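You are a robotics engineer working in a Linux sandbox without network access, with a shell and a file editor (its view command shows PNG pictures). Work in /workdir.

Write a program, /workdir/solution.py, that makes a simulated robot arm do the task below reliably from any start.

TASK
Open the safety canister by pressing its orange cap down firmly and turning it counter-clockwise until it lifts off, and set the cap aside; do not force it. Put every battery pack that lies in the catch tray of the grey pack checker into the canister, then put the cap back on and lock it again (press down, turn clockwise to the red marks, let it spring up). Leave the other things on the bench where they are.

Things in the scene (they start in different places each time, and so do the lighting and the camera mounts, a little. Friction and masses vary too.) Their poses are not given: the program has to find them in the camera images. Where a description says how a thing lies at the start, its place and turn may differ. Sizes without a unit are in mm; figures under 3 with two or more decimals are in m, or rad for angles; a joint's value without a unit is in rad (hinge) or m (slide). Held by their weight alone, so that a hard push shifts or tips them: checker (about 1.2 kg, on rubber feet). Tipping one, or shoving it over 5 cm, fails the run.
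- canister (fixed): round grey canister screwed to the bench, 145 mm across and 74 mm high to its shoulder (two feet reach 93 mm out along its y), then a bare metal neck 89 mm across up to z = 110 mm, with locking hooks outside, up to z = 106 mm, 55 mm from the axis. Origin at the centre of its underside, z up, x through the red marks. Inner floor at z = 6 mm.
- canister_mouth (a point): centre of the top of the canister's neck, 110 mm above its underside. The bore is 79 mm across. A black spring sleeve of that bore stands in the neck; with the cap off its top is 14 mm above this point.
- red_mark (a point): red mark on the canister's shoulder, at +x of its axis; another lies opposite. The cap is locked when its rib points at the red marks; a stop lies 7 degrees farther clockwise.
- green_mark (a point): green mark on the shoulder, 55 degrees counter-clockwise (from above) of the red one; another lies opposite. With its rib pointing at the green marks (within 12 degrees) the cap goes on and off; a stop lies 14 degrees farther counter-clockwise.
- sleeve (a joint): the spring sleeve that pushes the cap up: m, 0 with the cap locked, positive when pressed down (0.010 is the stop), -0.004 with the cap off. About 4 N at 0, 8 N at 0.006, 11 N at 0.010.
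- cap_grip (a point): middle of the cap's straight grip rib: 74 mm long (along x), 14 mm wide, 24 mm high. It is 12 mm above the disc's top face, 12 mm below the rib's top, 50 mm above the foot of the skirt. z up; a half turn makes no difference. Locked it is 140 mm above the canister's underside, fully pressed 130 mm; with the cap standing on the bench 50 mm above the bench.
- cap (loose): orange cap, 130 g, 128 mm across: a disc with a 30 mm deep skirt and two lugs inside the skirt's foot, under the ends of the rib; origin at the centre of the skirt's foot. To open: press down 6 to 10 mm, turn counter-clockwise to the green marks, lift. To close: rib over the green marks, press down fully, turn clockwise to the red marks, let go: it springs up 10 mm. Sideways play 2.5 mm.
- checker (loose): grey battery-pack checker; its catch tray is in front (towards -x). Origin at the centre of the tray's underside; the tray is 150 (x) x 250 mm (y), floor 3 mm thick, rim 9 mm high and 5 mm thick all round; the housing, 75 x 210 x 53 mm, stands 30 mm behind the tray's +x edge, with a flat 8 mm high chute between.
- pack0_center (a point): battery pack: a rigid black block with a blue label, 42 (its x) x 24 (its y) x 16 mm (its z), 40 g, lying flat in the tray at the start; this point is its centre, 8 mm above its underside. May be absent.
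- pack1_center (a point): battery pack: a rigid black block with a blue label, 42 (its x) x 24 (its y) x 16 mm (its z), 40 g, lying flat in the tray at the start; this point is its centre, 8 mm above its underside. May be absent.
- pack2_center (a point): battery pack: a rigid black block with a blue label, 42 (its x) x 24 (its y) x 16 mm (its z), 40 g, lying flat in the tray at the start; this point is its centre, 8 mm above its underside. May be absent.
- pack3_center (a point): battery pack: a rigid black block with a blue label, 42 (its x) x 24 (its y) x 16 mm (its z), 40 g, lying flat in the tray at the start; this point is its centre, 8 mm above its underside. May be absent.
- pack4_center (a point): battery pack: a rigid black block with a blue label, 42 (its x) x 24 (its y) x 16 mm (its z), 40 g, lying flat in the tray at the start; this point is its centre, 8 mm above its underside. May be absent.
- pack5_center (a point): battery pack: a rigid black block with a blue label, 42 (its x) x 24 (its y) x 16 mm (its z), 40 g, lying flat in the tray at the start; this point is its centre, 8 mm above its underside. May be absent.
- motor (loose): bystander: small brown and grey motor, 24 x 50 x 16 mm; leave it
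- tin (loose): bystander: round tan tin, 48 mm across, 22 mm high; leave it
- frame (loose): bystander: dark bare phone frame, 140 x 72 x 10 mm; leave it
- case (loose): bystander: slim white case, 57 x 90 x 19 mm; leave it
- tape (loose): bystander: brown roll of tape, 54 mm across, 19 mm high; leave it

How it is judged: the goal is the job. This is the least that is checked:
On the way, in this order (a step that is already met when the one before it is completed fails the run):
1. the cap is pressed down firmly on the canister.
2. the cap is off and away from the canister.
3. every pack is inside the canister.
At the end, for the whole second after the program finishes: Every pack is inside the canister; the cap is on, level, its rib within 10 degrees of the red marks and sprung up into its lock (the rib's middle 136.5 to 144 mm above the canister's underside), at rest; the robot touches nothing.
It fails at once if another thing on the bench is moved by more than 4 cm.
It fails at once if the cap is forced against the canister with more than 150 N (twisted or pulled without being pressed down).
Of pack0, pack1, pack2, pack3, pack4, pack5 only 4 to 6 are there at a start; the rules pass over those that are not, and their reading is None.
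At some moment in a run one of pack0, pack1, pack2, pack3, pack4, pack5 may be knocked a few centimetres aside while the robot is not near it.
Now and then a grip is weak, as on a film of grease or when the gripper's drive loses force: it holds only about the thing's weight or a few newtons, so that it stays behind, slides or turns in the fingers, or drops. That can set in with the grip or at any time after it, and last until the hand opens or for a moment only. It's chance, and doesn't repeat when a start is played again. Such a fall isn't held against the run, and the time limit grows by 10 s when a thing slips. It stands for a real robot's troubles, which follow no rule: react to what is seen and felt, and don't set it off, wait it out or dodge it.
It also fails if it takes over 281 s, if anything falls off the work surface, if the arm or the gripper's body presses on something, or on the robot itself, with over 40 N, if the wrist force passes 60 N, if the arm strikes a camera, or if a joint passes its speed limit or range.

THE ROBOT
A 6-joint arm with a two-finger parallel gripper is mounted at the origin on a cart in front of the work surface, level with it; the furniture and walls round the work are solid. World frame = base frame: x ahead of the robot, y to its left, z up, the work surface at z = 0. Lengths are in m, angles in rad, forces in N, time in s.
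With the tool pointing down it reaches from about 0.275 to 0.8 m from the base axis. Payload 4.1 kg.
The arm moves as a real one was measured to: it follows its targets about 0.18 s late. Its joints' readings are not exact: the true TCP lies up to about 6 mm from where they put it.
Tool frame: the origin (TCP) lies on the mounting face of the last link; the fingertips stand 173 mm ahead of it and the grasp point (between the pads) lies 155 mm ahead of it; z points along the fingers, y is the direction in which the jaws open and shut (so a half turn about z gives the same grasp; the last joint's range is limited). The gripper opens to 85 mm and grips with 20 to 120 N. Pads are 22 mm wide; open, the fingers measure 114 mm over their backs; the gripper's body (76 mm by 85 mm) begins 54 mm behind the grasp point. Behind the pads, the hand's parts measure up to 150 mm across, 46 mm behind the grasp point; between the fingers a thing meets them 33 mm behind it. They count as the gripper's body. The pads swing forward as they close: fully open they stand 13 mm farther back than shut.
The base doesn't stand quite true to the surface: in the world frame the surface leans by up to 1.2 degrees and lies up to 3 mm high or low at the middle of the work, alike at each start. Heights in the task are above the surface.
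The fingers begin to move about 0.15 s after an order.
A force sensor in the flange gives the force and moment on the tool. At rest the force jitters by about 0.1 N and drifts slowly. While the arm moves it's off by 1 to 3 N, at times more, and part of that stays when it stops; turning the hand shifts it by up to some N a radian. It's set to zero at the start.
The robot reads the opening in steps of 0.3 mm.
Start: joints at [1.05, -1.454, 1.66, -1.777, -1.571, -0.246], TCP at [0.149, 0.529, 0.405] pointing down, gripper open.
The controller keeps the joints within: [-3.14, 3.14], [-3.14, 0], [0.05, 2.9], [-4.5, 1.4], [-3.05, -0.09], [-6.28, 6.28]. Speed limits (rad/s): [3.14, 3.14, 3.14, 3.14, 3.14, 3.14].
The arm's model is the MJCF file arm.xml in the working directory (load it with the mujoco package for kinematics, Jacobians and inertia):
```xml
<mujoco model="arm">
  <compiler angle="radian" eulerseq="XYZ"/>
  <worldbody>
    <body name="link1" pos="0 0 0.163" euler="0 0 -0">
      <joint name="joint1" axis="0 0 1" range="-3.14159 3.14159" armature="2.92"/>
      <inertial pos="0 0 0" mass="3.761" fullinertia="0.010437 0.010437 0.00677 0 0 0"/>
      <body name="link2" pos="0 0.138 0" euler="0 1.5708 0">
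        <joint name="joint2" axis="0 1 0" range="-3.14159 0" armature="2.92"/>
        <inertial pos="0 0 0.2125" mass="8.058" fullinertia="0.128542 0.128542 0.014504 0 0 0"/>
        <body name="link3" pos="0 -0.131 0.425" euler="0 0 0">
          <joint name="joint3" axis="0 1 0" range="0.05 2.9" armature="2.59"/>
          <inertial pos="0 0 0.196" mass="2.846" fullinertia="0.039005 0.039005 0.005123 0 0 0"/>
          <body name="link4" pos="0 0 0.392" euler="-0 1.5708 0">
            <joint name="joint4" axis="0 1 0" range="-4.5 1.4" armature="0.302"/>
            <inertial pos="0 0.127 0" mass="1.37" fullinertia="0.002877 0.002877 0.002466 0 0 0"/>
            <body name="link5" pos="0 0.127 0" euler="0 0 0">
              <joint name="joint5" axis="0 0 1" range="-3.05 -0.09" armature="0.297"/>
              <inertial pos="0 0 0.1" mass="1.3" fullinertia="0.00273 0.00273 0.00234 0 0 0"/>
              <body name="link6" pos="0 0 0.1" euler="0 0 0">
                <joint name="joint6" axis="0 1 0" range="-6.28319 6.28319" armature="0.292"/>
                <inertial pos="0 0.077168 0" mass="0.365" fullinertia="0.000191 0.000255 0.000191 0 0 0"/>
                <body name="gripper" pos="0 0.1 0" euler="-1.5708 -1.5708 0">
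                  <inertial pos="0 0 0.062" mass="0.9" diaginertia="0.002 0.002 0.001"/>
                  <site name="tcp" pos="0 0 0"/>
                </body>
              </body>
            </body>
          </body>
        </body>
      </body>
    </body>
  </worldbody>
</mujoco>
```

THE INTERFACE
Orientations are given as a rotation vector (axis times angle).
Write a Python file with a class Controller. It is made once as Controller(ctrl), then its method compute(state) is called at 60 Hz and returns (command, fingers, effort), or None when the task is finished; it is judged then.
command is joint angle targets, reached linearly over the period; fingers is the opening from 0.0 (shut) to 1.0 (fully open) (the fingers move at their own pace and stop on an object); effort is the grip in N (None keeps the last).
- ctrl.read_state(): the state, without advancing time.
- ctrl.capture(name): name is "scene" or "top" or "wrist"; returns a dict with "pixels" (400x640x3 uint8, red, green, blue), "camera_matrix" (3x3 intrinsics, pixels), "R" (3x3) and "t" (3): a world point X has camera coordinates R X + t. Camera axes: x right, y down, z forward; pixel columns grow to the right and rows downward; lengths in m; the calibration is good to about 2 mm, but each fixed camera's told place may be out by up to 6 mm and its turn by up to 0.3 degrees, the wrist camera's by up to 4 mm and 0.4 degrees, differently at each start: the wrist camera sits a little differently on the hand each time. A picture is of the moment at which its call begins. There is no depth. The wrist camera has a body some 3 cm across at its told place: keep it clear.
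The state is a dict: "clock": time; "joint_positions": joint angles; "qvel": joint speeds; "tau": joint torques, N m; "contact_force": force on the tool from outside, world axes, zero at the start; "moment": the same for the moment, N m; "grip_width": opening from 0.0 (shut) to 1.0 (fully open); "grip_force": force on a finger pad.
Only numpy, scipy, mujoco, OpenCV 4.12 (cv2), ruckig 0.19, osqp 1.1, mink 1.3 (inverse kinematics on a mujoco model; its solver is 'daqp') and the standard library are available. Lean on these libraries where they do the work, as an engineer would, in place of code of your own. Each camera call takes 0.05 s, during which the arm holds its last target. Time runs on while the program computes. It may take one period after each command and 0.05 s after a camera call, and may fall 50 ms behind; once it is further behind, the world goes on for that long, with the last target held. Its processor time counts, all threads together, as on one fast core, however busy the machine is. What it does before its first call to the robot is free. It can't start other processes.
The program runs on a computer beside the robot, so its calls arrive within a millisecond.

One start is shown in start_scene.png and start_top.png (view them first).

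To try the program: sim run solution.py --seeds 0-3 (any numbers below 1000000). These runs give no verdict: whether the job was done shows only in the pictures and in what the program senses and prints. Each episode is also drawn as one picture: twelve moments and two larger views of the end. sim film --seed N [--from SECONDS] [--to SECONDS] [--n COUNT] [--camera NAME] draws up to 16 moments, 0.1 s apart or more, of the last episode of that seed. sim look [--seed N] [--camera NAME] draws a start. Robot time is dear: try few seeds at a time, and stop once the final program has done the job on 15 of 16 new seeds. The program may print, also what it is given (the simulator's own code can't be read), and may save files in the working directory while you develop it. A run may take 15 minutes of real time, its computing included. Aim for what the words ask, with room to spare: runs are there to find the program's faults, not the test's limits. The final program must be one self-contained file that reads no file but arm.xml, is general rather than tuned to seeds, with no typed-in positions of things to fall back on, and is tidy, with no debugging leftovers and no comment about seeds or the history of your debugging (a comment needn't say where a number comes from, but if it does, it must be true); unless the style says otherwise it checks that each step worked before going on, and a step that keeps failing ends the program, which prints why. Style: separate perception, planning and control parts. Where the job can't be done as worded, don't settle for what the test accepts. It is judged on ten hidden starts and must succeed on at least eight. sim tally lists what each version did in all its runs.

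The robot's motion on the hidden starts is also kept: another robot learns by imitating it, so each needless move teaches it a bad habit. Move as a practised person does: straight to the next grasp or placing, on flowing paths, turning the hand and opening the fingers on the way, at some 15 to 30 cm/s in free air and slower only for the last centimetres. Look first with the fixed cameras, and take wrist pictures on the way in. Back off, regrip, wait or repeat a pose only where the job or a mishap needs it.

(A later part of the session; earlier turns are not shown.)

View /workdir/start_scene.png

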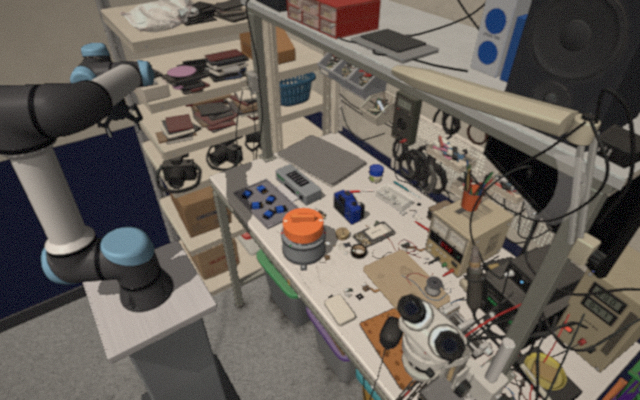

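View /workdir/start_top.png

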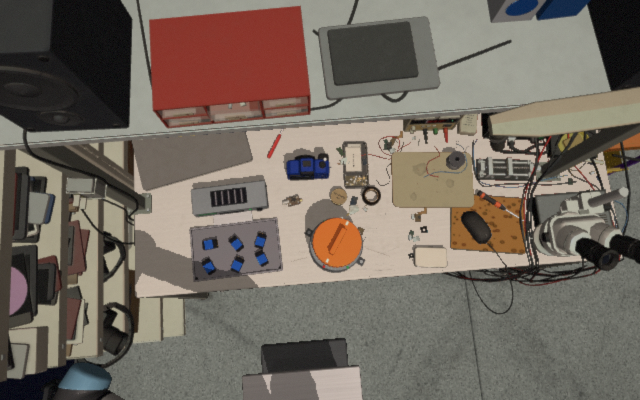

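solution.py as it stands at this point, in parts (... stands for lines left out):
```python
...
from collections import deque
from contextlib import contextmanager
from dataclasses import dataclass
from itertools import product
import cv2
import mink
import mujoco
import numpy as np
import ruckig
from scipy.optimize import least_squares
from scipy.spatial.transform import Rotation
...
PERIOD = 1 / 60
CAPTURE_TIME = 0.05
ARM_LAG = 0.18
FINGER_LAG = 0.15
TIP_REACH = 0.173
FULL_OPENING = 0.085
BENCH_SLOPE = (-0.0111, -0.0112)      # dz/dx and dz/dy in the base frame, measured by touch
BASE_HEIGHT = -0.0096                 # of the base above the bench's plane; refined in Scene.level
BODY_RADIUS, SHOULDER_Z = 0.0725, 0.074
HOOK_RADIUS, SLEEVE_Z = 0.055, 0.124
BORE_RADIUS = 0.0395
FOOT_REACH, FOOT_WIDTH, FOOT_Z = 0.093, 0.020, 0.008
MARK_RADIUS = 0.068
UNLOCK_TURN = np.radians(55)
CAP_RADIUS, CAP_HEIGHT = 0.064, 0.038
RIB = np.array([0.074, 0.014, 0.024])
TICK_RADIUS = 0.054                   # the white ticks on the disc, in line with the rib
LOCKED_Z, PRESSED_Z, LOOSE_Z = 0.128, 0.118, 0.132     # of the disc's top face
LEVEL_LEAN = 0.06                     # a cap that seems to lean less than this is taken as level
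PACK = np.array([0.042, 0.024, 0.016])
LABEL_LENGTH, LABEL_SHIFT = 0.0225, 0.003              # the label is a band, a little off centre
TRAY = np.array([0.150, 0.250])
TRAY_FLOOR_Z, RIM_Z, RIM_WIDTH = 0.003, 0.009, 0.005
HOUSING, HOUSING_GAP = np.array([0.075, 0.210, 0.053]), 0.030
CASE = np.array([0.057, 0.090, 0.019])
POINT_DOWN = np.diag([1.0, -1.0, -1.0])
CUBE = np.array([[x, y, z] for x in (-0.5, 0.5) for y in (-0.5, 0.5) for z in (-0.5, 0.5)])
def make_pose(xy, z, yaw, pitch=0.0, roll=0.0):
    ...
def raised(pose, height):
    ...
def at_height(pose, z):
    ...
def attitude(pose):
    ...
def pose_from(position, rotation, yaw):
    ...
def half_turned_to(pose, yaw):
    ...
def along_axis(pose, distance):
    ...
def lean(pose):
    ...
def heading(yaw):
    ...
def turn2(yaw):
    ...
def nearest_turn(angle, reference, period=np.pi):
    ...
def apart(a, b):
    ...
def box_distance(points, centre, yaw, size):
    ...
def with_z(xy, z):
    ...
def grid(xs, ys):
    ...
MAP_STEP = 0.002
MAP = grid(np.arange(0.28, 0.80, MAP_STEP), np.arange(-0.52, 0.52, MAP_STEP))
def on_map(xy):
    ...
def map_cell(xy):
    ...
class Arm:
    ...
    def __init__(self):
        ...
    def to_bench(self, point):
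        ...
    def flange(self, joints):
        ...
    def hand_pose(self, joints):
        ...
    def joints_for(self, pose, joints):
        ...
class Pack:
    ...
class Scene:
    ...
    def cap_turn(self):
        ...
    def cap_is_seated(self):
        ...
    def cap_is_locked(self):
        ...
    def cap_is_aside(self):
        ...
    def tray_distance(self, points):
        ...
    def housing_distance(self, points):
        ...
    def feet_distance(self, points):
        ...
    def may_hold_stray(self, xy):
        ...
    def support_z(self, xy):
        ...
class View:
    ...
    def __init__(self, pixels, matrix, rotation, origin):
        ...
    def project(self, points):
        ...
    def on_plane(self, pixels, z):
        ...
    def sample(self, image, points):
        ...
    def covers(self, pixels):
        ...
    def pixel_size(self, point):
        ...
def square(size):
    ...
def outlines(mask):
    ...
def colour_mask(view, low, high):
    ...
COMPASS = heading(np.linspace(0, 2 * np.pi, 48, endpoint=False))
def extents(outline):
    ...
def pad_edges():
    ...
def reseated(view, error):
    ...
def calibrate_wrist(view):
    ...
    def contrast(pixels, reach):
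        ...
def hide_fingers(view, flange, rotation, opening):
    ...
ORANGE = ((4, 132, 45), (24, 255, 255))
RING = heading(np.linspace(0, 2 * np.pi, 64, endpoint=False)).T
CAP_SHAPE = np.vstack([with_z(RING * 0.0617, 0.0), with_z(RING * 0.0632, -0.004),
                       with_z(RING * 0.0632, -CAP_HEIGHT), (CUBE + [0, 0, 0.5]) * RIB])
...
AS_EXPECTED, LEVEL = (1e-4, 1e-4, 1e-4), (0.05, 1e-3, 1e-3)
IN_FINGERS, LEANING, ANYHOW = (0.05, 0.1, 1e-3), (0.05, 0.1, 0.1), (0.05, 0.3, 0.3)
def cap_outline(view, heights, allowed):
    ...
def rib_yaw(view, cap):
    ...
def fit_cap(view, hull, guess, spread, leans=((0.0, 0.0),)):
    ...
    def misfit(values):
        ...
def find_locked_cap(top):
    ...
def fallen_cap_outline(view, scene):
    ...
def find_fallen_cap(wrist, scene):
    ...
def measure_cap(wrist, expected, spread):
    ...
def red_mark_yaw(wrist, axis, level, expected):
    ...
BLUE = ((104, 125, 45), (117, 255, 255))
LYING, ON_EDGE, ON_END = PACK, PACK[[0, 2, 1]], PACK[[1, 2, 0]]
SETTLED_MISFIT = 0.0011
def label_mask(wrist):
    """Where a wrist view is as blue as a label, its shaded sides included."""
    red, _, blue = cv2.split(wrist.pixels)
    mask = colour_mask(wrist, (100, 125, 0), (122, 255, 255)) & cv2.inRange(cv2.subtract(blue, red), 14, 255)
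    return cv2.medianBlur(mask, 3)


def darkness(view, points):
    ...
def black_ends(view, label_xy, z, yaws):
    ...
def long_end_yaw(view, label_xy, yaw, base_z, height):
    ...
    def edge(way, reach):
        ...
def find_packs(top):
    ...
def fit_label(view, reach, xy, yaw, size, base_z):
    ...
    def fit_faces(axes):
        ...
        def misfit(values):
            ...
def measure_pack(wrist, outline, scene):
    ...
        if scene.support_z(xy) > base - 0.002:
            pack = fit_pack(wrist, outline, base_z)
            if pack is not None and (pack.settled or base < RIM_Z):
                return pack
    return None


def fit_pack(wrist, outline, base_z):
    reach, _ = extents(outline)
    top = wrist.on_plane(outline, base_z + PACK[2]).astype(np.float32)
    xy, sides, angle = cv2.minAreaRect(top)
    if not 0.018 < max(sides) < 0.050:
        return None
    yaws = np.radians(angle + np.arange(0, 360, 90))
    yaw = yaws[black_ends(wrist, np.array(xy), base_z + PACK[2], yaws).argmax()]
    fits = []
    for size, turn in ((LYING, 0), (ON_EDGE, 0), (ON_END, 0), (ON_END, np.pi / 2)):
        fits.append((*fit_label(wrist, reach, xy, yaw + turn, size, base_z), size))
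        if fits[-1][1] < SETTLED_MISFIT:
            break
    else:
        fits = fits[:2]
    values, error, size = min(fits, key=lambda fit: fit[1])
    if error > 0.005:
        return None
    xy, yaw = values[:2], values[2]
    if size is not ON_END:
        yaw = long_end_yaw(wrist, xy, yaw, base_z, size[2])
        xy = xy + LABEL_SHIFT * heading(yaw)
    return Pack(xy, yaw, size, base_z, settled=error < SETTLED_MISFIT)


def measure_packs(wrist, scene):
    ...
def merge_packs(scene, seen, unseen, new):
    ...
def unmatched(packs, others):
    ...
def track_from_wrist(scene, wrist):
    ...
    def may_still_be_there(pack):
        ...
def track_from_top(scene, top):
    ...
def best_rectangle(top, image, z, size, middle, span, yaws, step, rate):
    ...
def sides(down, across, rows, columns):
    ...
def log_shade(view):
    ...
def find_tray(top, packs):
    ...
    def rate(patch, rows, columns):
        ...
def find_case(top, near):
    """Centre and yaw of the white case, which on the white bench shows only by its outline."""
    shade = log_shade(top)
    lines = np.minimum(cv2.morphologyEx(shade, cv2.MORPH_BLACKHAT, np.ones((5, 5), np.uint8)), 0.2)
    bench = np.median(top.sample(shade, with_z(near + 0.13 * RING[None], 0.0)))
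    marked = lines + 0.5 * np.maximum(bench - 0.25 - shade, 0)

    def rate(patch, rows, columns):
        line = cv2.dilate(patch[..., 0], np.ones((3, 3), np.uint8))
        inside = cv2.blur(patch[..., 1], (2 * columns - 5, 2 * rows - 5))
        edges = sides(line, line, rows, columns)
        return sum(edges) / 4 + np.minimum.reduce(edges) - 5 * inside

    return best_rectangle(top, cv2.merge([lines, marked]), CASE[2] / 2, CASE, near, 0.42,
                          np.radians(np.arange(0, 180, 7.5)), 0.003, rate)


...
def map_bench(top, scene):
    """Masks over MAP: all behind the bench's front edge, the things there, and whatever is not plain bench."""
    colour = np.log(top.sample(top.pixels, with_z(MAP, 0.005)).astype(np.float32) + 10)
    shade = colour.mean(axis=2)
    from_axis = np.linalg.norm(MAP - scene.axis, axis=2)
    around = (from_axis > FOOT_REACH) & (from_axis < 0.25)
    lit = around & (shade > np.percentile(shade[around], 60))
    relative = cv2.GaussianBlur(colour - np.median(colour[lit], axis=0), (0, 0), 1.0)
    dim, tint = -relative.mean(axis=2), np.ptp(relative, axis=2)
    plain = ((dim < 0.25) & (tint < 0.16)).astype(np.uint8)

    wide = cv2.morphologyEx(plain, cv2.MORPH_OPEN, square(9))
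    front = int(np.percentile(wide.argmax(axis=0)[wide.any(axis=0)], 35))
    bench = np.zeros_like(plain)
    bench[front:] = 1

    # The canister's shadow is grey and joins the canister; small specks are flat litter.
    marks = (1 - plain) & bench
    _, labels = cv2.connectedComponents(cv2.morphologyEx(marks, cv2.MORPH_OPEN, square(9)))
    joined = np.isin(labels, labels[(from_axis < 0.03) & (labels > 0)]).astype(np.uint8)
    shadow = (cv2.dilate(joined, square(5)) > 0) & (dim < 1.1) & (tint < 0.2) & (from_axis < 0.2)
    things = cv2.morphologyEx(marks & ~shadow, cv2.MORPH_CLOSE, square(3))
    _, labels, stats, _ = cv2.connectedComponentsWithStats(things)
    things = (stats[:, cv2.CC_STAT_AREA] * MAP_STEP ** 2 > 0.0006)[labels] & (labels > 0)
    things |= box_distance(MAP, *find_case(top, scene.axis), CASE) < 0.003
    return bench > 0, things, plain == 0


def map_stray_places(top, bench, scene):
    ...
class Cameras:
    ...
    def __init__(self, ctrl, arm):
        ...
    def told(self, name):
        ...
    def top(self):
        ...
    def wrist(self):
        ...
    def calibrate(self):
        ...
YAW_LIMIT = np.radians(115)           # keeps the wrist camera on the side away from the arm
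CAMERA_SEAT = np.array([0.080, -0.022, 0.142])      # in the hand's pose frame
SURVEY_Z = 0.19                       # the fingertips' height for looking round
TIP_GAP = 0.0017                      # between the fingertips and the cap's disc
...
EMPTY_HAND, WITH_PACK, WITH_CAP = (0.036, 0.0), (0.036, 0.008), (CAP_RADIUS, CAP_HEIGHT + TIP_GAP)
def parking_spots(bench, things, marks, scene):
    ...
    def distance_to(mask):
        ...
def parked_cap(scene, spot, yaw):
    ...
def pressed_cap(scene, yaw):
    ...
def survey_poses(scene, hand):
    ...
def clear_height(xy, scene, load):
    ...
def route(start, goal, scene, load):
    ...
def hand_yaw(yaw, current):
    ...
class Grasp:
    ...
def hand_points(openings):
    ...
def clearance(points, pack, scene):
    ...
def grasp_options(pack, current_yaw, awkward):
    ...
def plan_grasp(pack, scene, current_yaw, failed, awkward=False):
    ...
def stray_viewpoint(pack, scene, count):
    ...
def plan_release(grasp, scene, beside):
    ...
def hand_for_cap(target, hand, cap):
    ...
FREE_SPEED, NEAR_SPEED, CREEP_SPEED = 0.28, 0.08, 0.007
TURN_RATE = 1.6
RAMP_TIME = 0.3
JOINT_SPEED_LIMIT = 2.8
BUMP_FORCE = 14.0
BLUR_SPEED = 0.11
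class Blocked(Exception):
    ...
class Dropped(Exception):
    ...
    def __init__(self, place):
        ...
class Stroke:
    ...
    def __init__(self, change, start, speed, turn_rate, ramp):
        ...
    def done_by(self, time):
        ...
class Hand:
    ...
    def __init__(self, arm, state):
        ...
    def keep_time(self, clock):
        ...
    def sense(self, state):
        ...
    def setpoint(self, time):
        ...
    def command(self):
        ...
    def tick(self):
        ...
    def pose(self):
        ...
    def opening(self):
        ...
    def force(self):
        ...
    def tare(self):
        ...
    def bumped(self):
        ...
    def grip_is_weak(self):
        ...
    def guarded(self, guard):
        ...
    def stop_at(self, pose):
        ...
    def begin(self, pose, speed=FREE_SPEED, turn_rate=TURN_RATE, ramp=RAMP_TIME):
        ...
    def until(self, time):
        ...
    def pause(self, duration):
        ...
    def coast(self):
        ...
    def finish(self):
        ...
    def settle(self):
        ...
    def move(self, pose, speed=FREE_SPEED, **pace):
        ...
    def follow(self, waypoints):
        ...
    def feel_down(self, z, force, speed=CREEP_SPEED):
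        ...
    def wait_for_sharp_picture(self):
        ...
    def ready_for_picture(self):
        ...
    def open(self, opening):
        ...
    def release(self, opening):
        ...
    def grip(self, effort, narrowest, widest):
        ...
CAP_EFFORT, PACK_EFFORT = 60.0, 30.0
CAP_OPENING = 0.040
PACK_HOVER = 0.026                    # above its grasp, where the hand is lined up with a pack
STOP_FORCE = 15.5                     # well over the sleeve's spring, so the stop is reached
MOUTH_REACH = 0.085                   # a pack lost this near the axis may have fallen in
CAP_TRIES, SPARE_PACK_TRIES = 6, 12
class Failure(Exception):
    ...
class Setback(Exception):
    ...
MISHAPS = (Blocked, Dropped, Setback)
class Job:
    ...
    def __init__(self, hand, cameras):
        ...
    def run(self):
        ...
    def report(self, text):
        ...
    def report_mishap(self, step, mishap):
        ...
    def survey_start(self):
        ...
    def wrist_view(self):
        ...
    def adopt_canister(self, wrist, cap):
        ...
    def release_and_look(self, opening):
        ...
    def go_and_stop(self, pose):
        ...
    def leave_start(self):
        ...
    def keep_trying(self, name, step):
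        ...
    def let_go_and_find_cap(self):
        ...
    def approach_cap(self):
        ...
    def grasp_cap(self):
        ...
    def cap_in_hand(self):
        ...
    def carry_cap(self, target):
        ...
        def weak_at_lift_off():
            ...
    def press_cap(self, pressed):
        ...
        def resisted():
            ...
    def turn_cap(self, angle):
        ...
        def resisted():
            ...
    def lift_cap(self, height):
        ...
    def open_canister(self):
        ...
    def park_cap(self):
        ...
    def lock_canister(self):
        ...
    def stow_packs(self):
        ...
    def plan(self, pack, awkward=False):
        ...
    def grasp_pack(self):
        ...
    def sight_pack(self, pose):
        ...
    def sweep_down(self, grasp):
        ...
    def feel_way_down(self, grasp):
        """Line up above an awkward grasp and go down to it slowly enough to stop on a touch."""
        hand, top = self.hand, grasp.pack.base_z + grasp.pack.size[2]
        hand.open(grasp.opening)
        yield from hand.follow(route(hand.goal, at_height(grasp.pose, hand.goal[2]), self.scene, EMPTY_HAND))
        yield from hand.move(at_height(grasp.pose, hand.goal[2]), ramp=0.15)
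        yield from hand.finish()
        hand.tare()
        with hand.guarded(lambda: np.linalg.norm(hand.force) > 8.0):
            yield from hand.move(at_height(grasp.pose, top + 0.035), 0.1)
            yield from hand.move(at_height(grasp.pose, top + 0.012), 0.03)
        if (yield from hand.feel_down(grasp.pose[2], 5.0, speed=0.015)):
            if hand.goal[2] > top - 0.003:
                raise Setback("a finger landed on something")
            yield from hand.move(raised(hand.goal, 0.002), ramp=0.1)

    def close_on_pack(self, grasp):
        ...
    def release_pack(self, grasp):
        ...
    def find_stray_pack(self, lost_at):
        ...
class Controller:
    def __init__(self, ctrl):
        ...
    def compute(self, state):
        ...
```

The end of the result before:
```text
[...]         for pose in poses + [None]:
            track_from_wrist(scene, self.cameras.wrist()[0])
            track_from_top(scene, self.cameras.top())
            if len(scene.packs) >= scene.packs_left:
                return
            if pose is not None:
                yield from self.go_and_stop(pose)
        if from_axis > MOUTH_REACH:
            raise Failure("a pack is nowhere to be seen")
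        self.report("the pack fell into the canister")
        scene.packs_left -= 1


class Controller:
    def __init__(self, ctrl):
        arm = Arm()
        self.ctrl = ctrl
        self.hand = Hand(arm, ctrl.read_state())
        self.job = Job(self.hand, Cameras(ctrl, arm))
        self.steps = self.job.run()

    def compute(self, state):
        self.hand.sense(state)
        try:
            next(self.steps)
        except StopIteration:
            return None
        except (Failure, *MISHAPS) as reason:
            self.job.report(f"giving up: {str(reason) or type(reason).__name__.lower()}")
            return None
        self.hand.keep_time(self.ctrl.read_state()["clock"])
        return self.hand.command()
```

```bash
cd /workdir && cat > dev/tidy.py <<'EOF'
p='/workdir/solution.py'
s=open(p).read()
def rep(a,b):
    global s
    assert s.count(a)==1,(a,s.count(a))
    s=s.replace(a,b)
rep('''    mask = colour_mask(wrist, (100, 125, 0), (122, 255, 255)) & cv2.inRange(cv2.subtract(blue, red), 14, 255)
    return cv2.medianBlur(mask, 3)''','''    bluer = cv2.inRange(cv2.subtract(blue, red), 14, 255)
    return cv2.medianBlur(colour_mask(wrist, (100, 125, 0), (122, 255, 255)) & bluer, 3)''')
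rep('''    """Masks over MAP: all behind the bench's front edge, the things there, and whatever is not plain bench."""''',
'''    """Masks over MAP: the bench behind its front edge, the things on it, and all marks on it."""''')
rep('''        yield from hand.follow(route(hand.goal, at_height(grasp.pose, hand.goal[2]), self.scene, EMPTY_HAND))
''','''        above = at_height(grasp.pose, hand.goal[2])
        yield from hand.follow(route(hand.goal, above, self.scene, EMPTY_HAND))
''')
rep("cv2.MORPH_BLACKHAT, np.ones((5, 5), np.uint8))","cv2.MORPH_BLACKHAT, square(5))")
rep("cv2.dilate(patch[..., 0], np.ones((3, 3), np.uint8))","cv2.dilate(patch[..., 0], square(3))")
rep('''def fit_pack(wrist, outline, base_z):
''','''def fit_pack(wrist, outline, base_z):
    """The pack at this height, lying, on edge or on end, that best explains a label; or None."""
''')
open(p,'w').write(s)
EOF
python dev/tidy.py && awk 'length>104{print FILENAME": "FNR}' solution.py; sed -i 's/j.locked_z/j.scene.locked_z/' dev/mk.py; python -m pyflakes solution.py 2>&1 | head; cat dev/mk.py; cat dev/inj_pack.py; python dev/mk.py && sim run dev/rec.py --seeds 15-16
```

```text
# builds dev/rec.py: solution.py plus recording (and optional extra dev code)
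import sys
s=open('/workdir/solution.py').read()
s+='''
import pickle,os,time,traceback
class _Ctrl:
    def __init__(s,c): s.c=c;s.pics=[]
    def read_state(s): return s.c.read_state()
    def capture(s,n):
        st=s.c.read_state();c=s.c.capture(n);s.pics.append(dict(c,name=n,st=st));return c
_C=Controller
class Controller(_C):
    def __init__(s,ctrl):
        super().__init__(_Ctrl(ctrl));s.log=[]
    def compute(s,st):
        try: r=super().compute(st)
        except Exception: traceback.print_exc();print(traceback.format_exc());r=None
        g=s.steps;names=[]
        while g is not None and hasattr(g,'gi_code'): names.append(g.gi_code.co_name);g=g.gi_yieldfrom
        s.log.append(dict(st,cmd=s.hand.setpoint(s.hand.time),tag='/'.join(names[1:]),f=s.hand.fingers))
        if r is None:
            k=f'{int(time.time()*10)%10**7}';print('rec',k)
            j=s.job;pickle.dump((s.log,s.ctrl.pics,dict(err=j.cameras.wrist_error,terr=j.cameras.top_error,axis=j.scene.axis,level=j.scene.level,red=j.scene.red_yaw,tray=(j.scene.tray_xy,j.scene.tray_yaw),cap=j.scene.cap,spots=j.spots)),open(f'/workdir/data/r_{k}.pkl','wb'))
            print('level %.1f shift %s cap dz %.1f dyaw %.1f dxy %.1f'%(j.scene.level*1e3,(j.cameras.top_error[:2]*1e3).round(1),(j.scene.cap[2]-j.scene.locked_z)*1e3,np.degrees(j.scene.cap[3]-j.scene.red_yaw),apart(j.scene.cap,j.scene.axis)*1e3))
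        return r
_fd=Hand.feel_down
def _f(s,z,force,**k):
    z0=s.goal[2];r=yield from _fd(s,z,force,**k);print('   feel',r,'from %.1f moved %.1f'%(z0*1e3,(z0-s.goal[2])*1e3));return r
Hand.feel_down=_f
'''
for f in sys.argv[1:]: s+=open(f).read()
open('/workdir/dev/rec.py','w').write(s)

_C3=Controller
class Controller(_C3):
    def __init__(s,ctrl):
        super().__init__(ctrl);r=np.random.default_rng();s.pp=list(r.uniform(.09,.2,3));s.until2=-1
    def compute(s,st):
        r=super().compute(st)
        if r is None: return r
        tag=s.log[-1]['tag'];h=s.hand;sc=s.job.scene
        if s.pp and 'release_pack' in tag and h.held and st['clock']>s.until2+1 and h.pose[2]>.06 and apart(h.pose,sc.axis)<s.pp[-1]:
            print('   INJECT pack',round(st['clock'],1),'d %.0f z %.0f'%(apart(h.pose,sc.axis)*1e3,h.pose[2]*1e3));s.pp.pop();s.until2=st['clock']+.12
        if st['clock']<s.until2: return r[0],h.opening/.085+.08,r[2]
        return r
_cp=Job.feel_way_down
def _c(s,g):
    p=g.pack
    if not g.plain: print('   grasp d=%.0f'%(apart(p.xy,s.scene.axis)*1e3),p.size,round(p.base_z*1e3),p.settled,'w %.0f sh %.0f'%(g.width*1e3,g.shift*1e3),np.degrees(g.pose[3:5]).round(),'score %.1f'%(g.score*1e3))
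    yield from _cp(s,g)
Job.feel_way_down=_c
seed 15: ran (40.74 s, 0.21 s of it while the program computed)
  peaks (forces smoothed over 0.04 s; joint_speed as a share of its limit): {'wrist_N': 22.44, 'joint_speed': 0.61}
  printed:
       0.0 s  4 packs lie in the tray
       feel True from 121.9 moved 2.4
       feel True from 42.4 moved 3.2
       9.6 s  the cap is off and set aside
      31.2 s  every pack is in the canister
       feel True from 121.9 moved 2.4
      39.4 s  the cap is locked
    rec 2210280
    level -0.3 shift [ 3.  -7.4] cap dz 1.0 dyaw 0.1 dxy 0.8
seed 16: ran (50.83 s, 0.16 s of it while the program computed)
  peaks (forces smoothed over 0.04 s; joint_speed as a share of its limit): {'wrist_N': 19.16, 'joint_speed': 0.48}
  printed:
       0.0 s  6 packs lie in the tray
       feel True from 122.6 moved 2.4
       feel True from 43.1 moved 3.0
       9.7 s  the cap is off and set aside
      41.4 s  every pack is in the canister
       feel True from 122.6 moved 2.2
      49.5 s  the cap is locked
    rec 2210309
    level 0.4 shift [6.  0.4] cap dz -0.1 dyaw 0.1 dxy 0.3
seed 15 drawn, picture: /workdir/pics/film_66_15.png
seed 16 drawn, picture: /workdir/pics/film_66_16.png
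2 run
```

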